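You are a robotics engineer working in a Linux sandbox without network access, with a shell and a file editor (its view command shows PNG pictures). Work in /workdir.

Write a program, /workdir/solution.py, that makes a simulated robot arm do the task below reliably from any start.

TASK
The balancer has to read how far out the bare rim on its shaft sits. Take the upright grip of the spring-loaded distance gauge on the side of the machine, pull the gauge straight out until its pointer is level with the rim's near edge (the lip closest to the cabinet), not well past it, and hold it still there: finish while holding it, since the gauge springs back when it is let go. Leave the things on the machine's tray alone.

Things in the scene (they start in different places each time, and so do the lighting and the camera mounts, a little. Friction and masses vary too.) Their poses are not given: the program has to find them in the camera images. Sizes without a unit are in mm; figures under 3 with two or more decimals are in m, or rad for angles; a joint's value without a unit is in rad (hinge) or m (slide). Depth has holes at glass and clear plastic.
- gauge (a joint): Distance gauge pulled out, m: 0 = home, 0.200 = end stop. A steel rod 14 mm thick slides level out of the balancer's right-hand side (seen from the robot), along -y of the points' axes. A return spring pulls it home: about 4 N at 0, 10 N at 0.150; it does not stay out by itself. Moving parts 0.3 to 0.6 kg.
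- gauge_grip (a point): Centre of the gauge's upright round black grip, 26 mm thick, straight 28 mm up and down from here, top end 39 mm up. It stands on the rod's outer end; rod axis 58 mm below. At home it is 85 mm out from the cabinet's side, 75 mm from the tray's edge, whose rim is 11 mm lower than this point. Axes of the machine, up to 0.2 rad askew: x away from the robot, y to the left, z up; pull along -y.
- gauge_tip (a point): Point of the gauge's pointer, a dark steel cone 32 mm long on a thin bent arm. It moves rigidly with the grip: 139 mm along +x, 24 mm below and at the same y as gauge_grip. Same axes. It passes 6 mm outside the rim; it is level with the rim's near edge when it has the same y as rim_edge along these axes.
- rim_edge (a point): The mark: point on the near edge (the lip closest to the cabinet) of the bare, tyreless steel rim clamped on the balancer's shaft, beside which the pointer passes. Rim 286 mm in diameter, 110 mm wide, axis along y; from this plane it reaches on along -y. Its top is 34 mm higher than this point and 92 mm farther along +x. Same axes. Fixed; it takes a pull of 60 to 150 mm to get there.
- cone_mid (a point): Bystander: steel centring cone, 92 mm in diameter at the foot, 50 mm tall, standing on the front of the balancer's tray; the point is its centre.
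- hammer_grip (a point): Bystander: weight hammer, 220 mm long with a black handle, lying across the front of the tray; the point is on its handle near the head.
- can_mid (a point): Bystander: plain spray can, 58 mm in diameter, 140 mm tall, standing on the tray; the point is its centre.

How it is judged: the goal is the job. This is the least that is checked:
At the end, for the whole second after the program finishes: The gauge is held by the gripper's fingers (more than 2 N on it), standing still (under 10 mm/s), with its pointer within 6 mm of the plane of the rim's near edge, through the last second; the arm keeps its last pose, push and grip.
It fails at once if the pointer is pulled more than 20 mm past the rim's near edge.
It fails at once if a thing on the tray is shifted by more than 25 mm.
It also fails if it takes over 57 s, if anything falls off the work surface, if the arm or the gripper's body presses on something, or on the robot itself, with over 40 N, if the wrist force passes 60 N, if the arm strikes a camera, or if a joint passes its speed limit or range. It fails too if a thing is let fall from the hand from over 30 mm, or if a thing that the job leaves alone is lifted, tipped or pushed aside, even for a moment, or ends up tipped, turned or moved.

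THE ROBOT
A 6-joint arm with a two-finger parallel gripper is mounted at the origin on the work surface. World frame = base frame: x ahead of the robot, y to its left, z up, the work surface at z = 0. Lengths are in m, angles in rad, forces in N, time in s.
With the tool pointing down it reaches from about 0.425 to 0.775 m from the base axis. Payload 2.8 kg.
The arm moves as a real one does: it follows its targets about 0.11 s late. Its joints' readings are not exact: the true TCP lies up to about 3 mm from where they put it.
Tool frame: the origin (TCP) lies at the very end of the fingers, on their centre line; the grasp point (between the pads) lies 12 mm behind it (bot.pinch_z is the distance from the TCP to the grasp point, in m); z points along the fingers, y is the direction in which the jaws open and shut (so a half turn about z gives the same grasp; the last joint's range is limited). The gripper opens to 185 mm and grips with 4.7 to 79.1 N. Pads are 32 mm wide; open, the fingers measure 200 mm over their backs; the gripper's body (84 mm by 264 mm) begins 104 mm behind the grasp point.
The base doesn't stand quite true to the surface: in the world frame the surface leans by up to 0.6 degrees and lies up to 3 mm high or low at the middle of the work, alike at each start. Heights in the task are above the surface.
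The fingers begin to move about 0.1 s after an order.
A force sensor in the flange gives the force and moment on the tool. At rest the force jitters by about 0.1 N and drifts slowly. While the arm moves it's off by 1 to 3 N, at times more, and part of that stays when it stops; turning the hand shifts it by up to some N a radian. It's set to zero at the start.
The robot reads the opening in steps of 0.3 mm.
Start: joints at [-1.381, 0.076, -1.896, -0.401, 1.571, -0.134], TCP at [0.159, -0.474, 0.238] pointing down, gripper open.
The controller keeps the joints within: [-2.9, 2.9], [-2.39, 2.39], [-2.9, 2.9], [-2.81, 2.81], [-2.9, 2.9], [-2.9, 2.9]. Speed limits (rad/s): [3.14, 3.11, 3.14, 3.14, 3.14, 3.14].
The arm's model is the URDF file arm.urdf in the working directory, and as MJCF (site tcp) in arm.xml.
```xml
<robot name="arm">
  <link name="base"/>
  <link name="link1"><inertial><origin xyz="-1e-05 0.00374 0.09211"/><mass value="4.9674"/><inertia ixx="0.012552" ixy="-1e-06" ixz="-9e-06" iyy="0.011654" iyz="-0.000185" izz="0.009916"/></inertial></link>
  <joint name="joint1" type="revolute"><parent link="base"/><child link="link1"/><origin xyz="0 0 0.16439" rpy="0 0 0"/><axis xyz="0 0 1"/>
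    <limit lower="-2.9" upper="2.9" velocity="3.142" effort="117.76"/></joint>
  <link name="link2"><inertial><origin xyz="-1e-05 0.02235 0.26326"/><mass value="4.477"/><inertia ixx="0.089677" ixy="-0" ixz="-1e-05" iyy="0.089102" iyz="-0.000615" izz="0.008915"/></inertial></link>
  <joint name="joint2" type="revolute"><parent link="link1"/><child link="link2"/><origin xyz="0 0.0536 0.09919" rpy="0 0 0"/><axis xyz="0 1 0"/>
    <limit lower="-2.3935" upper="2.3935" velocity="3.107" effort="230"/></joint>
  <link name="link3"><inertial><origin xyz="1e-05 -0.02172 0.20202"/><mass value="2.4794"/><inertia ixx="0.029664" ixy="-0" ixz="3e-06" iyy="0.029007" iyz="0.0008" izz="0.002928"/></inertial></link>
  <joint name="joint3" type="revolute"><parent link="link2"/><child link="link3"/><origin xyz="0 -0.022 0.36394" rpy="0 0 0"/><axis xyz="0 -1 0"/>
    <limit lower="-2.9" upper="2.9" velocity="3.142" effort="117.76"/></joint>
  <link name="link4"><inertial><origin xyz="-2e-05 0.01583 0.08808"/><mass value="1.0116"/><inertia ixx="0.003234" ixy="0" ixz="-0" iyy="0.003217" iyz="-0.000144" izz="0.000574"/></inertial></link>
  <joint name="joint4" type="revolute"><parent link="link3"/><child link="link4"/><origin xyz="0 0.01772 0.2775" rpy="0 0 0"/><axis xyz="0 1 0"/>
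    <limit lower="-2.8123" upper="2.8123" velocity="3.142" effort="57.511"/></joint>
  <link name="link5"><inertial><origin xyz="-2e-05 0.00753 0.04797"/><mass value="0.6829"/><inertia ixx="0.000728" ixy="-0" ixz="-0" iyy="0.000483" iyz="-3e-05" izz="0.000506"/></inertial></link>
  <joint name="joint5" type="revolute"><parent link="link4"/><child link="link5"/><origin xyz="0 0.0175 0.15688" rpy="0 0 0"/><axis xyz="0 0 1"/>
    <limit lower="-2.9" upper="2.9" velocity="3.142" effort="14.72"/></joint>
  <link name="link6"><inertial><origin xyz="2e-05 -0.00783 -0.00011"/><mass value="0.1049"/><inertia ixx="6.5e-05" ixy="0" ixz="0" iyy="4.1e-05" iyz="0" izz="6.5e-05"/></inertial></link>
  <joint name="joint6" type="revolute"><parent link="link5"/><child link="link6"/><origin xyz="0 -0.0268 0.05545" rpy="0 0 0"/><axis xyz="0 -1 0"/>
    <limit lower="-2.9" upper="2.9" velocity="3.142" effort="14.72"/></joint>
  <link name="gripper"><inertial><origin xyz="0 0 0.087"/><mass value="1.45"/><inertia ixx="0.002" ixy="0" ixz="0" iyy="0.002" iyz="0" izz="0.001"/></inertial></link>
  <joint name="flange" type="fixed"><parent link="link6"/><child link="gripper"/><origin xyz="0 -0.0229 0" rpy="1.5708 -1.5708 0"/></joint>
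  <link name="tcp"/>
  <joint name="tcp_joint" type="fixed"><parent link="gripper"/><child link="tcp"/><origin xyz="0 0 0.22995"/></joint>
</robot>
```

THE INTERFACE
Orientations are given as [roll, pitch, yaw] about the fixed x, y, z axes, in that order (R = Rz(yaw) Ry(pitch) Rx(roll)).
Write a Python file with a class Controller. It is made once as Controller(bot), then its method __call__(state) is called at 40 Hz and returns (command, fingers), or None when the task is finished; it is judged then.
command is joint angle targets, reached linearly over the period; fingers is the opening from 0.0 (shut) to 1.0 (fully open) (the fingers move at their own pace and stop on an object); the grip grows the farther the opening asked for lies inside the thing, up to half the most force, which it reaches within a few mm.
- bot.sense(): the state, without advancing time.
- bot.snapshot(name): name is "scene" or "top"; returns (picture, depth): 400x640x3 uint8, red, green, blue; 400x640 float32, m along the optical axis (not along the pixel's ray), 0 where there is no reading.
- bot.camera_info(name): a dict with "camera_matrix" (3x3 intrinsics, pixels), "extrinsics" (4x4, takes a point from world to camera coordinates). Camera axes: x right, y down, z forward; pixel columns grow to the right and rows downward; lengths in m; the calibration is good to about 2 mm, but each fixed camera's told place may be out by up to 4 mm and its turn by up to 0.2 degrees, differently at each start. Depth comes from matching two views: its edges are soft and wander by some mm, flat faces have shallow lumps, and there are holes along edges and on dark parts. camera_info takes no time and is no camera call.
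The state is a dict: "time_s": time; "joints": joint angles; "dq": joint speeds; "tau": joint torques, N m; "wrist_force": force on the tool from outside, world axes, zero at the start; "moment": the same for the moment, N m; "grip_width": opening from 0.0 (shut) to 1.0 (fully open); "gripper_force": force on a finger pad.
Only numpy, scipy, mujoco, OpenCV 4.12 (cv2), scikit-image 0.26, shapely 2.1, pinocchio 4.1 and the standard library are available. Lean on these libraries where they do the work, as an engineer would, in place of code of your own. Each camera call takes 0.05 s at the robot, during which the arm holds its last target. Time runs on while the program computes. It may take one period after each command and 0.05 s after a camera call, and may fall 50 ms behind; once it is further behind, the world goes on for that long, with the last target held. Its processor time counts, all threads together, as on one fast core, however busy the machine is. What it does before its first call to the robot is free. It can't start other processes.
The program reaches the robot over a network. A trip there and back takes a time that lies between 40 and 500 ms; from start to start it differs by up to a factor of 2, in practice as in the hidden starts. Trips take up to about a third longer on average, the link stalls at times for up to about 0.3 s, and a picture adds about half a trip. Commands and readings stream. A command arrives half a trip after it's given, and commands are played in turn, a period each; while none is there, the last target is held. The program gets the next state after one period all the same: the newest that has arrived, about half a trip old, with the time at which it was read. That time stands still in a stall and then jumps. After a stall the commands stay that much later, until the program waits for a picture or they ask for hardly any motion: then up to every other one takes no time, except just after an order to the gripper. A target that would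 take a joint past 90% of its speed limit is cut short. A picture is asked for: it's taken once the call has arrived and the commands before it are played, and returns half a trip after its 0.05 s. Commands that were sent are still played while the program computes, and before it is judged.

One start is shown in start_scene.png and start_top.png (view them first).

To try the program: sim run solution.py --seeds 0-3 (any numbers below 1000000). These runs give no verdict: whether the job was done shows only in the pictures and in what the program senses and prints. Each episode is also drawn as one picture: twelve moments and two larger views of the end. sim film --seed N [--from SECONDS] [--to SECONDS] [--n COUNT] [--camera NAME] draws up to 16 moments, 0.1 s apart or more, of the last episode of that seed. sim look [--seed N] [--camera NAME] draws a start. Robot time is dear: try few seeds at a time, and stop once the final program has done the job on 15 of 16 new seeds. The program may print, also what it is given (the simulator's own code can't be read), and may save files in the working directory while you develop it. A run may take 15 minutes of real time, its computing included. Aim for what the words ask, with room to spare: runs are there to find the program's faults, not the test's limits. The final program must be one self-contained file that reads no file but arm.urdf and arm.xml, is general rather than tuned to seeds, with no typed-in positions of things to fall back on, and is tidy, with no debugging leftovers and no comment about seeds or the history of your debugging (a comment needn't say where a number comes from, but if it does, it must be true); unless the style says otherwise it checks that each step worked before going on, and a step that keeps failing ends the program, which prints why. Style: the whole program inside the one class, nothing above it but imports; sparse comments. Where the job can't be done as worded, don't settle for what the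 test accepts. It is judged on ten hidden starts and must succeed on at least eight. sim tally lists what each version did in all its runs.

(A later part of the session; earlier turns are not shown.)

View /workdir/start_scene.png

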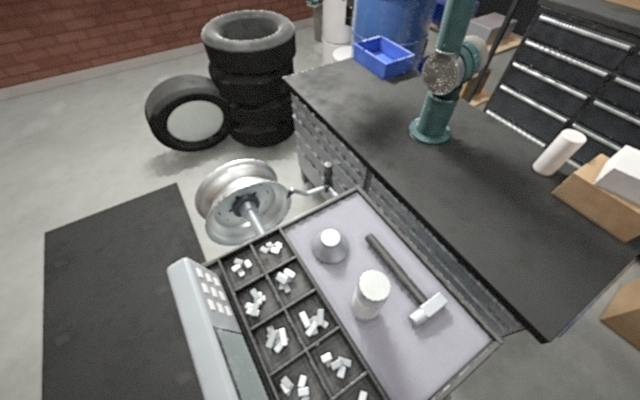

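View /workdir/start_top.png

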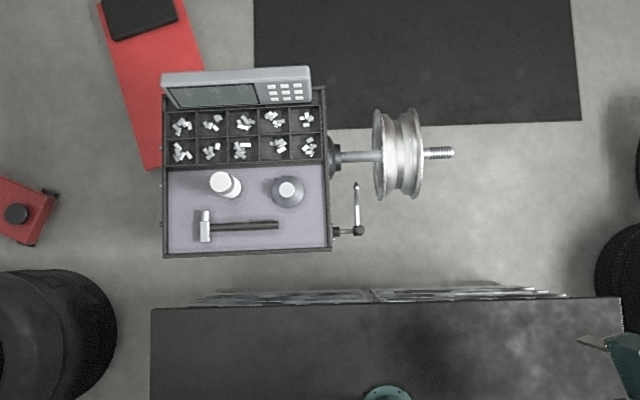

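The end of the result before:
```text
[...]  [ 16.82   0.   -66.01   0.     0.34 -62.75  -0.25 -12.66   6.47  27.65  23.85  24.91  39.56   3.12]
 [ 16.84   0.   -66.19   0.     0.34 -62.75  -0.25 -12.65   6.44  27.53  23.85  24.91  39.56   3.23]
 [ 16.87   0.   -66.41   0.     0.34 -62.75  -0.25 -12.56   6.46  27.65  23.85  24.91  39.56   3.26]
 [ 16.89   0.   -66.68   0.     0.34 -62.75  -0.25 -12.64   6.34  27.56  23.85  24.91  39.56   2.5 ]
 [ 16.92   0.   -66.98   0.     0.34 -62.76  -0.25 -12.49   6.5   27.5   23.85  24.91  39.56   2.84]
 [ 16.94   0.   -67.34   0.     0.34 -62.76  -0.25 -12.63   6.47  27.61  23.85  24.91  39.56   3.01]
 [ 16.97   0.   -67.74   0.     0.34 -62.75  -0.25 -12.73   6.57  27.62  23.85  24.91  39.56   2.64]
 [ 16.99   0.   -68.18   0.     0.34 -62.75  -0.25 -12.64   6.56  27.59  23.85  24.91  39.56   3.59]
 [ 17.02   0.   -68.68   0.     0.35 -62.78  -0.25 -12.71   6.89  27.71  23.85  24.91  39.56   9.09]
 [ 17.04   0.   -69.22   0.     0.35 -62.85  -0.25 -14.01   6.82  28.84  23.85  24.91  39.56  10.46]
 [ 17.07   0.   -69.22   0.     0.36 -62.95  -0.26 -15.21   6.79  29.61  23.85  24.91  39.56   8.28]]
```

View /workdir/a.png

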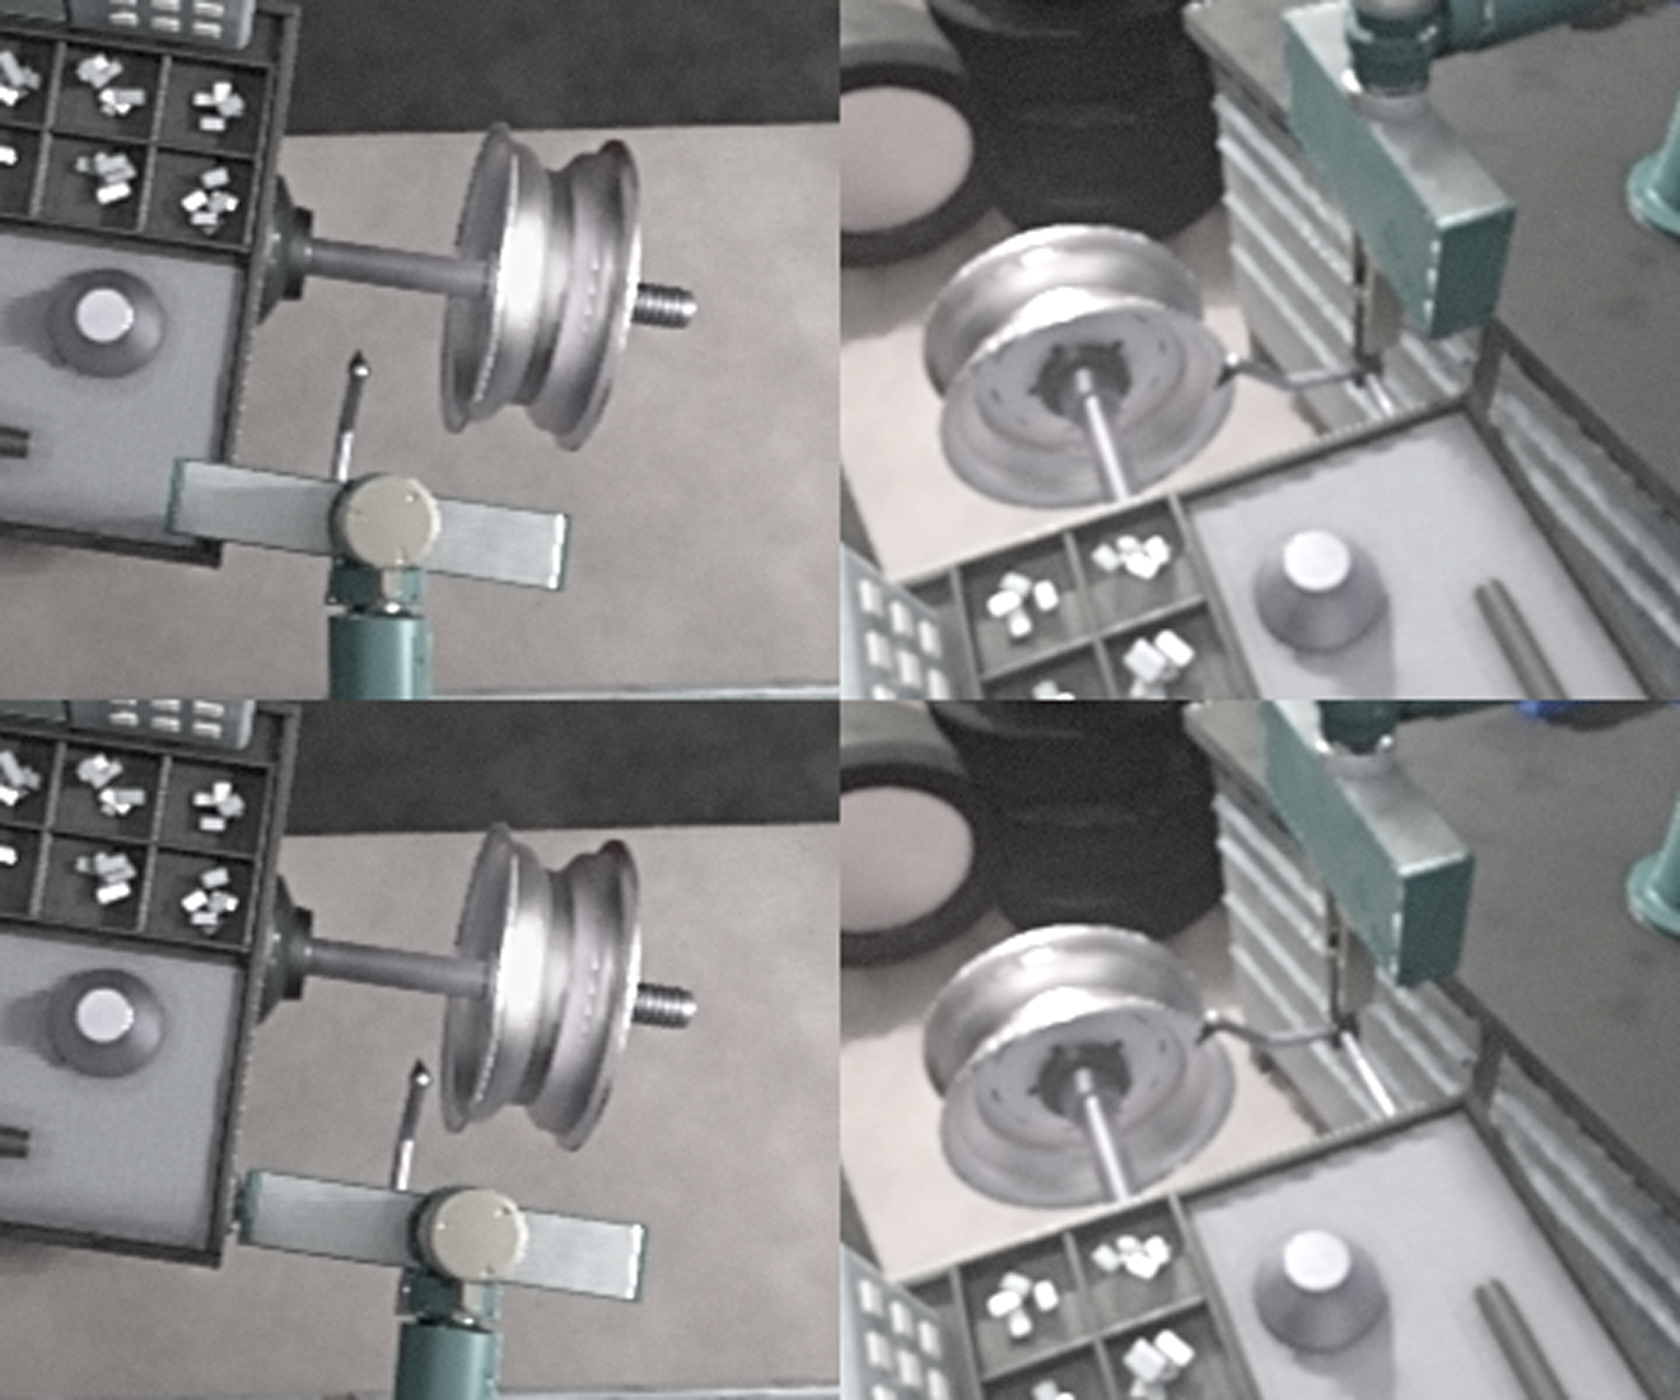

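```bash
cd /workdir; sed -i "s/abs(st\['dq'\]).max()\])/abs(st['dq']).max(),s.q,st['joints'],st['tau'],st['moment']])/" wrap.txt
cat solution.py wrap.txt > exp.py; cat >> exp.py <<'E'
    def pull(s):
        s.snap('g')
        s.width=.0265
        yield from s.settle()
        for d in (-.03,-.02,.01,-.02):
            yield from s.move(s.offset+[0,d,0],1.2,40.)
            yield from s.settle()
        s.width=.0254
        yield from s.settle()
        for d in (.01,-.02):
            yield from s.move(s.offset+[0,d,0],1.2,40.)
            yield from s.settle()
        for _ in range(2):
            yield from s.move(s.offset+[0,s.goal-s.position()[1],0],1.5,40.)
            yield from s.settle()
        s.width=.023
        yield from s.settle()
E
sim run exp.py --seeds 4; mv data/c1776736.npz data/s4.npz; python3 -c "
import numpy as np
np.set_printoptions(precision=1,suppress=True,linewidth=250,threshold=100000)
L=np.load('data/s4.npz')['log']; L[:,[1,2,3,4,5,6,10,11,13]]*=1000; M=np.c_[L[:,[0,2,4,5,6,7,8,9,10,11,12]],1000*(L[:,20:26]-L[:,14:20]),L[:,26:35]]; print(M[M[:,0]>12][::8])"
```

```text
seed 4: ran (35.53 s, 0.19 s of it while the program computed)
  peaks (forces smoothed over 0.04 s; joint_speed as a share of its limit): {'wrist_N': 22.25, 'joint_speed': 0.35}
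  printed:
    Grip at [0.495 0.064 0.112], rim's edge 116.3 mm beyond the pointer
    Holding the grip 13.2 mm out
    -1.4596017067172729e-05
    FILE 1776736
seed 4 drawn, picture: /workdir/pics/film_6_4.png
1 run
[[  12.   -14.     0.   -13.7   -0.1    4.4    4.4   -0.5   23.8   26.3    2.5    0.4    0.3    0.2   -0.2    0.4    0.2   -0.9  -14.1    5.6   -7.7   -0.9    0.     1.1   -0.7    0. ]
 [  12.2  -14.     0.   -13.7   -0.1    4.7    4.7   -0.9   23.8   24.9   39.6    0.4    0.3    0.2   -0.2    0.4    0.2   -0.9  -14.2    5.7   -7.7   -0.9    0.     0.9   -0.7    0. ]
 [  12.4  -14.     0.   -13.7   -0.1    4.7    4.6   -0.8   23.8   24.9   39.6    0.4    0.3    0.2   -0.2    0.4    0.2   -0.9  -14.1    5.6   -7.7   -0.9    0.     0.9   -0.8    0. ]
 [  12.6  -14.     0.   -13.7   -0.1    4.8    4.6   -0.9   23.8   24.9   39.6    0.4    0.3    0.2   -0.2    0.4    0.2   -0.9  -14.1    5.6   -7.7   -0.9    0.     0.9   -0.7    0. ]
 [  13.9  -14.     0.   -13.7   -0.1    4.8    4.5   -0.8   26.5   24.9   39.6    0.4    0.3    0.2   -0.2    0.3    0.2   -0.9  -14.1    5.6   -7.7   -0.9    0.     0.9   -0.8    0. ]
 [  14.1  -14.1    0.   -13.7   -0.1    4.3    4.    -0.3   26.5   26.     2.1    0.5    0.3    0.2   -0.1    0.3    0.3   -0.8  -14.1    5.7   -7.7   -0.9    0.     0.9   -0.6    0. ]
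 [  14.3  -16.6    0.   -13.7   -0.1    4.2    3.9   -0.5   26.5   26.7    2.1    5.7    1.7    2.6    0.9    0.3    5.5   -1.   -14.2    5.6   -7.7   -0.9    0.     0.9   -0.6    0. ]
 [  14.5  -23.7   -0.   -13.8   -0.1    5.9    5.3    0.4   26.5   26.7    2.6   20.1    5.2    8.2    2.6    0.2   19.3   -8.1  -18.5    4.6   -7.    -1.    -0.8    1.1   -1.1    0. ]
 [  14.7  -33.1   -0.   -18.1   -0.9    2.6    5.     6.    26.5   26.7    2.7   30.5    9.6   12.1    3.     0.1   27.8   -8.5  -29.7    3.6   -6.5   -0.9   -0.7    1.4   -0.4    0.1]
 [  14.9  -40.7   -0.2  -26.8   -1.6    2.7    5.4    5.9   26.5   26.7    2.9   28.6   10.3   10.5    2.3    0.    25.8   -8.1  -30.2    3.7   -6.5   -0.9   -0.7    1.4   -0.5    0.1]
 [  15.1  -43.8   -0.2  -35.7   -1.6    3.5    5.9    5.2   26.5   26.7    3.    16.9    7.6    5.7    0.3   -0.    14.4   -7.4  -29.8    3.9   -6.4   -0.8   -0.7    1.4   -0.5    0.1]
 [  15.3  -44.    -0.2  -40.9   -1.6    3.8    5.4    5.6   26.5   26.7    3.     6.5    5.4    2.    -1.3   -0.1    4.3   -7.1  -29.6    4.    -6.4   -0.8   -0.7    1.5   -0.6    0.1]
 [  15.5  -44.    -0.2  -42.1   -1.6    3.3    5.7    6.3   26.5   26.7    3.     4.     4.9    1.1   -1.7   -0.     1.7   -7.6  -29.8    3.9   -6.4   -0.8   -0.7    1.5   -0.6    0.1]
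 [  15.7  -44.    -0.2  -42.1   -1.6    3.3    5.9    6.1   26.5   26.7    3.     4.     4.9    1.1   -1.8   -0.     1.5   -7.6  -29.8    3.9   -6.4   -0.8   -0.7    1.5   -0.6    0. ]
 [  15.9  -44.    -0.2  -42.1   -1.6    3.3    5.7    6.3   26.5   26.7    3.     4.     4.9    1.1   -1.8   -0.1    1.5   -7.6  -29.8    3.9   -6.4   -0.8   -0.7    1.5   -0.6    0.1]
 [  16.1  -44.1   -0.2  -42.1   -1.6    3.1    5.7    6.1   26.5   26.7    3.     4.2    5.     1.1   -1.7   -0.     1.8   -7.5  -29.8    3.9   -6.4   -0.8   -0.7    1.5   -0.6    0.1]
 [  16.3  -46.2   -0.2  -42.1   -1.6    3.2    5.8    6.1   26.5   26.7    3.     8.5    5.8    2.6   -1.1   -0.1    6.1   -7.8  -29.9    3.8   -6.4   -0.8   -0.7    1.5   -0.6    0.1]
 [  16.5  -51.2   -0.2  -42.9   -1.6    3.4    6.     5.8   26.5   26.7    3.1   17.3    7.6    5.6    0.3   -0.2   14.5   -8.4  -30.     3.6   -6.4   -0.7   -0.7    1.5   -0.6    0.1]
 [  16.7  -57.5   -0.2  -46.7   -1.6    4.1    6.3    5.    26.5   26.7    3.2   22.5    8.4    7.     0.7   -0.1   19.6   -8.4  -30.3    3.7   -6.4   -0.9   -0.7    1.5   -0.7    0. ]
 [  16.9  -62.3   -0.2  -52.6   -1.6    4.     6.7    5.4   26.5   26.7    3.3   20.     7.8    5.9    0.3    0.2   17.2   -8.1  -30.1    3.7   -6.4   -0.9   -0.7    1.6   -0.8    0.1]
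 [  17.1  -64.    -0.1  -58.2   -1.6    4.1    6.5    5.1   26.5   26.7    3.3   11.7    6.3    3.3   -0.8    0.4    9.1   -7.7  -29.9    3.8   -6.4   -1.    -0.7    1.5   -0.8    0.1]
 [  17.3  -64.    -0.1  -61.3   -1.6    4.3    6.7    5.    26.5   26.7    3.3    5.4    5.2    1.4   -1.6    0.5    3.    -7.6  -29.8    3.9   -6.4   -1.    -0.7    1.6   -0.8    0.1]
 [  17.5  -64.    -0.1  -61.9   -1.6    4.5    6.6    5.1   26.5   26.7    3.3    4.1    5.     1.1   -1.8    0.5    1.6   -7.9  -29.9    3.8   -6.4   -1.    -0.7    1.6   -0.9    0. ]
 [  17.7  -64.    -0.1  -61.9   -1.6    4.7    6.6    4.9   26.5   26.7    3.3    4.1    5.     1.1   -1.8    0.5    1.6   -7.9  -29.9    3.8   -6.4   -1.    -0.7    1.6   -0.8    0. ]
 [  17.9  -64.    -0.1  -61.9   -1.6    4.5    6.7    4.9   26.5   26.7    3.3    4.1    5.     1.1   -1.8    0.5    1.6   -7.9  -29.9    3.8   -6.4   -1.    -0.7    1.6   -0.8    0. ]
 [  18.1  -63.9   -0.1  -61.9   -1.6    4.5    6.6    5.    26.5   26.7    3.3    4.     5.     1.    -1.8    0.5    1.5   -7.9  -29.9    3.8   -6.4   -1.    -0.7    1.6   -0.8    0. ]
 [  18.3  -62.9   -0.1  -61.9   -1.6    4.6    6.7    5.2   26.5   26.7    3.3    1.9    4.7    0.4   -2.     0.5   -0.7   -7.8  -29.9    3.8   -6.4   -1.    -0.7    1.6   -0.8    0. ]
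 [  18.5  -60.4   -0.1  -61.9   -1.6    4.6    6.9    5.1   26.5   26.7    3.3   -3.4    3.8   -1.1   -2.7    0.6   -6.    -4.2  -28.9    4.6   -6.3   -1.    -0.2    1.6   -0.9    0.1]
 [  18.7  -57.2   -0.1  -61.8   -1.6    4.6    5.5    4.8   26.5   26.7    2.9   -9.8    2.7   -3.1   -3.5    0.6  -11.     3.1  -26.1    6.9   -5.8   -1.     0.7    1.3   -0.8    0. ]
 [  18.9  -54.9   -0.5  -59.5   -1.6    8.1    4.9    2.6   26.5   26.7    2.9  -10.     1.8   -4.6   -4.2    0.6   -9.7    2.9  -22.4   10.1   -5.2   -1.     0.7    1.1   -1.7   -0. ]
 [  19.1  -54.    -1.1  -56.8   -1.6    8.6    4.9    0.7   26.5   26.7    2.8   -6.     1.5   -5.1   -4.5    0.6   -5.6    2.8  -19.4   12.9   -4.6   -1.     0.7    1.1   -1.7   -0. ]
 [  19.3  -54.    -1.4  -55.3   -1.6    8.3    5.1    0.5   26.5   26.7    2.9   -2.8    1.5   -5.2   -4.5    0.6   -2.5    2.6  -18.2   14.2   -4.3   -1.     0.7    1.1   -1.6   -0. ]
 [  19.5  -54.    -1.4  -55.    -1.6    9.3    5.    -0.    26.5   26.7    2.9   -2.3    1.5   -5.1   -4.5    0.6   -1.8    2.9  -18.2   14.3   -4.2   -1.     0.7    1.1   -1.9   -0. ]
 [  19.7  -54.    -1.4  -55.    -1.6    9.5    5.     0.    26.5   26.7    2.9   -2.3    1.5   -5.1   -4.5    0.6   -1.8    2.9  -18.2   14.3   -4.2   -1.1    0.7    1.    -1.9   -0. ]
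 [  19.9  -54.    -1.4  -55.    -1.6    9.5    5.     0.1   26.5   26.7    2.9   -2.3    1.5   -5.1   -4.5    0.6   -1.8    2.8  -18.1   14.3   -4.2   -1.     0.7    1.1   -1.9   -0. ]
 [  20.1  -54.1   -1.4  -55.    -1.6    9.5    5.2    0.2   26.5   26.7    2.9   -2.     1.5   -5.1   -4.4    0.6   -1.6    2.9  -18.1   14.3   -4.2   -1.     0.7    1.    -1.9   -0. ]
 [  20.3  -56.2   -1.4  -55.    -1.6    9.3    5.    -0.    26.5   26.7    2.9    2.3    2.3   -3.7   -3.9    0.6    2.8    2.6  -18.2   14.3   -4.2   -1.     0.6    1.1   -1.9   -0. ]
 [  20.5  -61.2   -1.4  -55.    -1.6    9.3    4.9    0.    26.5   26.7    2.9   12.9    4.1   -0.5   -2.5    0.5   13.3   -4.5  -20.4   12.5   -4.5   -1.    -0.3    1.1   -1.9   -0. ]
 [  20.7  -67.5   -1.2  -56.8   -1.7    0.4    6.1    3.9   26.5   26.7    3.3   22.2    6.2    3.    -0.8    0.5   19.6   -9.1  -26.1    7.7   -5.5   -1.    -0.7    1.7    0.     0.1]
 [  20.9  -72.3   -0.7  -62.4   -2.     0.1    6.5    6.3   26.5   26.7    3.5   20.5    7.4    4.4    0.3    0.4   17.1   -8.8  -30.2    4.8   -6.8   -0.9   -0.6    1.8    0.     0.1]
 [  21.1  -74.    -0.7  -68.    -2.     0.7    6.9    6.9   26.5   26.7    3.5   12.1    6.1    2.3   -0.1    0.8    9.    -8.2  -29.6    4.9   -7.    -1.1   -0.6    1.8   -0.1    0.1]
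 [  21.3  -74.    -0.7  -71.1   -2.     1.     6.8    6.5   26.5   26.7    3.5    5.6    5.1    0.7   -0.8    0.8    2.7   -8.1  -29.5    4.9   -7.    -1.1   -0.6    1.8   -0.1    0.1]
 [  21.5  -74.    -0.7  -71.7   -2.     1.1    6.9    6.5   26.5   26.7    3.5    4.5    5.     0.4   -1.     0.8    1.5   -8.4  -29.5    4.9   -7.    -1.1   -0.6    1.8   -0.1    0.1]
 [  21.7  -74.    -0.7  -71.7   -2.     1.     7.1    6.7   26.5   26.7    3.5    4.5    5.     0.4   -1.     0.8    1.4   -8.4  -29.6    4.9   -7.    -1.1   -0.6    1.8   -0.1    0.1]
 [  21.9  -74.    -0.7  -71.7   -2.     1.     7.     6.7   26.5   26.7    3.5    4.5    5.     0.4   -1.     0.8    1.4   -8.4  -29.5    4.8   -7.    -1.1   -0.6    1.8   -0.1    0.1]
 [  22.1  -74.    -0.7  -71.7   -2.     1.1    7.1    6.7   25.4   26.7    3.5    4.5    4.9    0.4   -1.     0.8    1.4   -8.4  -29.5    4.8   -7.    -1.1   -0.6    1.8   -0.1    0.1]
 [  22.3  -74.    -0.7  -71.6   -2.     1.3    7.     6.5   25.4   26.3    3.4    4.5    5.     0.4   -1.     0.9    1.4   -8.4  -29.6    4.9   -7.    -1.2   -0.6    1.8   -0.1    0.1]
 [  22.5  -74.    -0.7  -71.6   -2.     0.6    7.1    7.4   25.4   25.6    9.7    4.5    4.9    0.4   -1.     1.     1.4   -8.4  -29.5    4.8   -7.    -1.1   -0.6    1.8    0.     0.1]
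 [  22.7  -74.    -0.7  -71.6   -2.     0.6    7.     7.4   25.4   25.6    9.8    4.5    5.     0.4   -1.     1.     1.4   -8.4  -29.6    4.9   -7.    -1.1   -0.6    1.8    0.     0.1]
 [  22.9  -73.9   -0.7  -71.6   -2.     0.6    6.9    7.3   25.4   25.6    9.8    4.3    4.9    0.3   -1.     1.     1.3   -8.4  -29.6    4.8   -7.    -1.1   -0.6    1.8    0.     0.1]
 [  23.1  -72.9   -0.7  -71.6   -2.     0.5    6.9    7.4   25.4   25.6    9.8    2.2    4.6   -0.2   -1.2    1.    -0.9   -8.2  -29.5    4.9   -7.    -1.1   -0.6    1.8    0.     0.1]
 [  23.3  -70.4   -0.7  -71.6   -2.     0.5    6.9    7.4   25.4   25.6    9.8   -3.2    3.8   -1.6   -1.8    1.    -6.2   -4.7  -28.6    5.6   -6.9   -1.1   -0.1    1.8    0.     0.1]
 [  23.5  -67.2   -0.7  -71.6   -2.     1.1    5.8    6.7   25.4   25.6    9.7   -9.6    2.8   -3.3   -2.6    1.   -11.3    2.7  -26.2    7.6   -6.5   -1.1    0.8    1.6   -0.1    0.1]
 [  23.7  -64.9   -0.9  -69.4   -1.9   13.6    5.3   -3.    25.4   25.6    9.7   -9.9    2.1   -4.5   -3.6    1.   -10.     3.   -22.9   10.5   -5.6   -1.2    0.8    1.    -3.     0.1]
 [  23.9  -64.    -1.2  -66.8   -1.8   16.8    5.4   -6.4   25.4   25.6    9.7   -6.3    1.9   -5.    -4.2    1.    -5.7    3.1  -20.2   13.    -4.8   -1.2    0.7    0.9   -3.7    0. ]
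 [  24.1  -64.    -1.4  -65.3   -1.8   15.     5.1   -7.4   25.4   25.6    9.7   -3.1    1.9   -4.9   -4.1    1.    -2.6    2.9  -19.1   13.7   -4.6   -1.2    0.7    0.9   -3.2    0. ]
 [  24.3  -64.    -1.4  -65.    -1.8   17.     5.1   -8.4   25.4   25.6    9.7   -2.5    1.9   -4.8   -4.1    1.    -2.     3.2  -19.1   13.8   -4.5   -1.2    0.7    0.8   -3.7    0. ]
 [  24.5  -64.    -1.4  -65.    -1.8   16.8    5.2   -8.4   25.4   25.6    9.7   -2.5    1.9   -4.8   -4.1    1.    -2.     3.2  -19.1   13.8   -4.5   -1.2    0.7    0.8   -3.7    0. ]
 [  24.7  -64.    -1.4  -65.    -1.8   16.8    5.2   -8.7   25.4   25.6    9.7   -2.5    1.9   -4.8   -4.1    1.    -2.     3.2  -19.1   13.8   -4.5   -1.2    0.7    0.8   -3.7    0. ]
 [  24.9  -64.2   -1.4  -65.    -1.8   17.     5.2   -8.6   25.4   25.6    9.7   -2.1    2.    -4.7   -4.1    1.    -1.5    3.2  -19.1   13.8   -4.5   -1.2    0.7    0.8   -3.7    0. ]
 [  25.1  -66.7   -1.4  -65.    -1.8   16.8    5.2   -8.5   25.4   25.6    9.7    3.1    2.8   -3.3   -3.5    0.9    3.6    2.6  -19.2   13.7   -4.6   -1.2    0.7    0.8   -3.7    0. ]
 [  25.3  -72.    -1.4  -65.    -1.8   16.8    5.2   -8.6   25.4   25.6    9.7   14.4    4.5   -0.3   -2.2    0.8   14.9   -5.9  -21.6   11.8   -4.9   -1.2   -0.5    0.8   -3.7    0. ]
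 [  25.5  -78.2   -1.2  -67.3   -1.9   -1.2    6.3    2.8   25.4   25.6    9.8   22.5    6.2    2.6   -0.6    0.9   20.1   -9.2  -27.     7.2   -5.8   -1.2   -0.7    1.8    0.6    0. ]
 [  25.7  -82.6   -1.   -72.9   -2.    -6.7    6.8   12.9   25.4   25.6    9.8   20.1    6.4    2.9    0.2    0.8   16.4   -9.4  -27.6    6.1   -6.9   -1.1   -0.7    2.1    1.6    0.1]
 [  25.9  -84.    -1.   -78.4   -2.    -4.7    7.1   12.9   25.4   25.6    9.8   11.4    5.1    1.3    0.4    0.8    7.9   -8.8  -27.2    5.5   -7.6   -1.1   -0.6    2.1    1.3    0.1]
 [  26.1  -84.    -1.   -81.1   -2.    -5.1    7.6   12.9   25.4   25.6    9.8    5.6    4.4   -0.1   -0.4    0.8    2.2   -8.7  -27.3    5.8   -7.4   -1.    -0.6    2.1    1.4    0.1]
 [  26.3  -84.    -1.   -81.5   -2.    -5.1    7.5   12.8   25.4   25.6    9.8    4.9    4.3   -0.3   -0.4    0.8    1.4   -9.1  -27.4    5.8   -7.4   -1.1   -0.6    2.1    1.4    0.1]
 [  26.5  -84.    -1.   -81.5   -2.    -5.4    7.3   12.7   25.4   25.6    9.8    4.9    4.3   -0.3   -0.4    0.8    1.4   -9.   -27.4    5.8   -7.4   -1.    -0.6    2.1    1.4    0.1]
 [  26.7  -84.    -1.   -81.5   -2.    -5.1    7.3   12.7   25.4   25.6    9.8    4.9    4.3   -0.3   -0.4    0.8    1.4   -9.   -27.4    5.8   -7.4   -1.    -0.6    2.1    1.4    0.1]
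 [  26.9  -84.3   -1.   -81.5   -2.    -5.2    7.3   12.7   25.4   25.6    9.8    5.5    4.4   -0.1   -0.4    0.8    2.    -9.   -27.4    5.8   -7.4   -1.    -0.6    2.1    1.4    0.1]
 [  27.1  -87.1   -1.   -81.5   -2.    -5.3    7.4   12.9   25.4   25.6    9.8   11.3    5.1    1.1    0.1    0.7    7.8   -9.9  -27.6    5.7   -7.5   -1.1   -0.7    2.1    1.4    0.1]
 [  27.3  -93.2   -1.   -82.9   -2.    -4.3    7.4   12.7   25.4   25.6    9.8   21.5    6.1    3.1    1.2    0.6   17.6   -9.8  -27.2    5.5   -7.7   -1.1   -0.6    2.1    1.2    0.1]
 [  27.5 -101.7   -1.   -87.4   -2.    -5.3    7.8   13.1   25.4   25.6    9.8   29.5    6.7    4.     1.3    1.    25.5  -10.1  -27.5    5.7   -7.4   -1.2   -0.6    2.2    1.4    0.1]
 [  27.7 -110.1   -1.   -94.9   -2.    -5.3    7.8   13.2   25.4   25.6    9.8   31.3    6.5    3.6    1.2    1.1   27.3   -9.9  -27.3    5.7   -7.5   -1.2   -0.6    2.2    1.3    0.1]
 [  27.9 -116.3   -0.9 -103.5   -2.    -5.4    7.9   13.4   25.4   25.6    9.8   26.1    5.7    2.3    0.7    1.2   22.2   -9.6  -27.1    5.8   -7.5   -1.3   -0.6    2.3    1.4    0.1]
 [  28.1 -119.    -0.9 -110.9   -2.    -5.5    8.5   13.1   25.4   25.6    9.8   16.3    4.9    0.9    0.1    1.3   12.5   -9.2  -27.     5.9   -7.5   -1.3   -0.6    2.3    1.4    0.2]
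 [  28.3 -119.3   -0.9 -115.3   -2.    -5.1    7.8   13.6   25.4   25.6    9.8    7.7    4.4   -0.1   -0.2    1.3    4.    -9.   -27.     5.9   -7.5   -1.3   -0.6    2.3    1.4    0.2]
 [  28.5 -119.3   -0.9 -116.5   -2.    -5.2    8.    13.6   25.4   25.6    9.8    5.1    4.2   -0.3   -0.3    1.4    1.5   -9.3  -27.     5.9   -7.5   -1.3   -0.6    2.3    1.4    0.1]
 [  28.7 -119.3   -0.9 -116.5   -2.    -5.2    7.7   13.6   25.4   25.6    9.8    5.1    4.2   -0.4   -0.4    1.4    1.3   -9.4  -27.     5.9   -7.5   -1.3   -0.6    2.3    1.4    0.1]
 [  28.9 -119.3   -0.9 -116.5   -2.    -5.3    7.8   13.7   25.4   25.6    9.8    5.1    4.2   -0.3   -0.3    1.4    1.3   -9.4  -27.     5.9   -7.5   -1.3   -0.6    2.3    1.4    0.1]
 [  29.1 -119.3   -0.9 -116.5   -2.    -5.1    8.    13.7   25.4   25.6    9.8    5.1    4.2   -0.4   -0.4    1.4    1.3   -9.3  -27.     5.9   -7.5   -1.3   -0.6    2.3    1.4    0.2]
 [  29.3 -119.3   -0.9 -116.5   -2.    -5.3    7.9   13.5   25.4   25.6    9.8    5.1    4.2   -0.4   -0.4    1.4    1.3   -9.4  -27.     5.9   -7.5   -1.3   -0.6    2.3    1.4    0.1]
 [  29.5 -119.4   -0.9 -116.5   -2.    -5.2    8.1   13.5   25.4   25.6    9.8    5.2    4.2   -0.3   -0.3    1.4    1.4   -9.4  -27.     5.9   -7.5   -1.3   -0.6    2.3    1.4    0.1]
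 [  29.7 -119.4   -0.9 -116.5   -2.    -5.3    7.9   13.7   25.4   25.6    9.8    5.3    4.2   -0.3   -0.3    1.4    1.6   -9.5  -27.     5.9   -7.5   -1.3   -0.6    2.3    1.4    0.1]
 [  29.9 -119.5   -0.9 -116.5   -2.    -5.2    7.9   13.7   25.4   25.6    9.8    5.5    4.3   -0.3   -0.3    1.4    1.7   -9.7  -27.     5.9   -7.5   -1.3   -0.7    2.3    1.4    0.1]
 [  30.1 -119.6   -0.9 -116.5   -2.    -5.4    8.    13.6   25.4   25.6    9.8    5.6    4.3   -0.3   -0.3    1.4    1.9  -10.   -27.1    5.8   -7.5   -1.3   -0.7    2.3    1.4    0.1]
 [  30.3 -119.6   -0.9 -116.5   -2.    -5.3    7.8   13.5   25.4   25.6    9.8    5.7    4.3   -0.3   -0.3    1.4    1.5  -10.3  -27.1    5.8   -7.5   -1.3   -0.6    2.3    1.3    0.1]
 [  30.5 -119.6   -0.9 -116.6   -2.    -5.9    8.2   13.8   25.4   25.6    9.8    5.4    4.3   -0.3   -0.3    1.4    1.5   -9.4  -27.1    5.8   -7.5   -1.3   -0.7    2.4    1.5    0.2]
 [  30.7 -119.6   -0.9 -116.7   -2.    -6.2    8.3   14.    25.4   25.6    9.8    5.2    4.3   -0.3   -0.3    1.4    1.6   -9.5  -27.1    5.8   -7.5   -1.3   -0.7    2.4    1.5    0.2]
 [  30.9 -119.6   -0.9 -116.7   -2.1   -6.2    8.2   14.    25.4   25.6    9.8    5.2    4.3   -0.3   -0.3    1.4    1.6   -9.5  -27.1    5.8   -7.5   -1.3   -0.7    2.4    1.5    0.2]
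 [  31.1 -119.6   -0.9 -116.8   -2.    -6.4    8.3   14.1   25.4   25.6    9.8    5.2    4.3   -0.3   -0.3    1.4    1.6   -9.5  -27.1    5.8   -7.5   -1.3   -0.7    2.4    1.5    0.2]
 [  31.3 -119.6   -0.9 -116.8   -2.1   -6.     8.3   13.9   25.4   25.6    9.8    5.2    4.3   -0.3   -0.3    1.4    1.6   -9.5  -27.1    5.8   -7.5   -1.3   -0.7    2.4    1.5    0.2]
 [  31.5 -119.6   -0.9 -116.7   -2.    -6.1    8.3   14.1   23.    25.6    9.8    5.2    4.3   -0.3   -0.3    1.4    1.6   -9.5  -27.1    5.8   -7.5   -1.3   -0.7    2.4    1.5    0.2]
 [  31.7 -119.6   -0.9 -116.8   -2.    -8.6    8.3   16.7   23.    25.3   39.6    5.2    4.2   -0.3   -0.3    1.3    1.6   -9.5  -27.1    5.8   -7.5   -1.3   -0.7    2.2    2.1    0.2]
 [  31.9 -119.6   -0.9 -116.8   -2.    -8.6    8.5   16.7   23.    24.9   39.5    5.2    4.2   -0.3   -0.3    1.3    1.6   -9.5  -27.1    5.8   -7.5   -1.3   -0.7    2.2    2.1    0.1]
 [  32.1 -119.6   -0.9 -116.8   -2.    -8.5    8.5   16.6   23.    24.9   39.5    5.2    4.2   -0.3   -0.3    1.3    1.6   -9.5  -27.1    5.8   -7.5   -1.3   -0.7    2.2    2.2    0.2]
 [  32.3 -119.6   -0.9 -116.8   -2.    -8.5    8.4   16.6   23.    24.9   39.5    5.2    4.2   -0.3   -0.3    1.3    1.6   -9.5  -27.1    5.8   -7.5   -1.2   -0.7    2.2    2.2    0.2]
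 [  32.5 -119.6   -0.9 -116.8   -2.    -8.4    8.4   16.8   23.    24.9   39.5    5.2    4.2   -0.3   -0.3    1.3    1.6   -9.5  -27.1    5.8   -7.5   -1.3   -0.7    2.2    2.1    0.2]
 [  32.7 -119.6   -0.9 -116.8   -2.    -8.6    8.4   16.7   23.    24.9   39.5    5.2    4.2   -0.3   -0.3    1.3    1.6   -9.5  -27.1    5.8   -7.5   -1.3   -0.7    2.1    2.2    0.1]
 [  32.9 -119.6   -0.9 -116.8   -2.    -8.6    8.3   16.7   23.    24.9   39.5    5.2    4.2   -0.3   -0.3    1.3    1.6   -9.5  -27.1    5.8   -7.5   -1.3   -0.7    2.2    2.2    0.1]]
```

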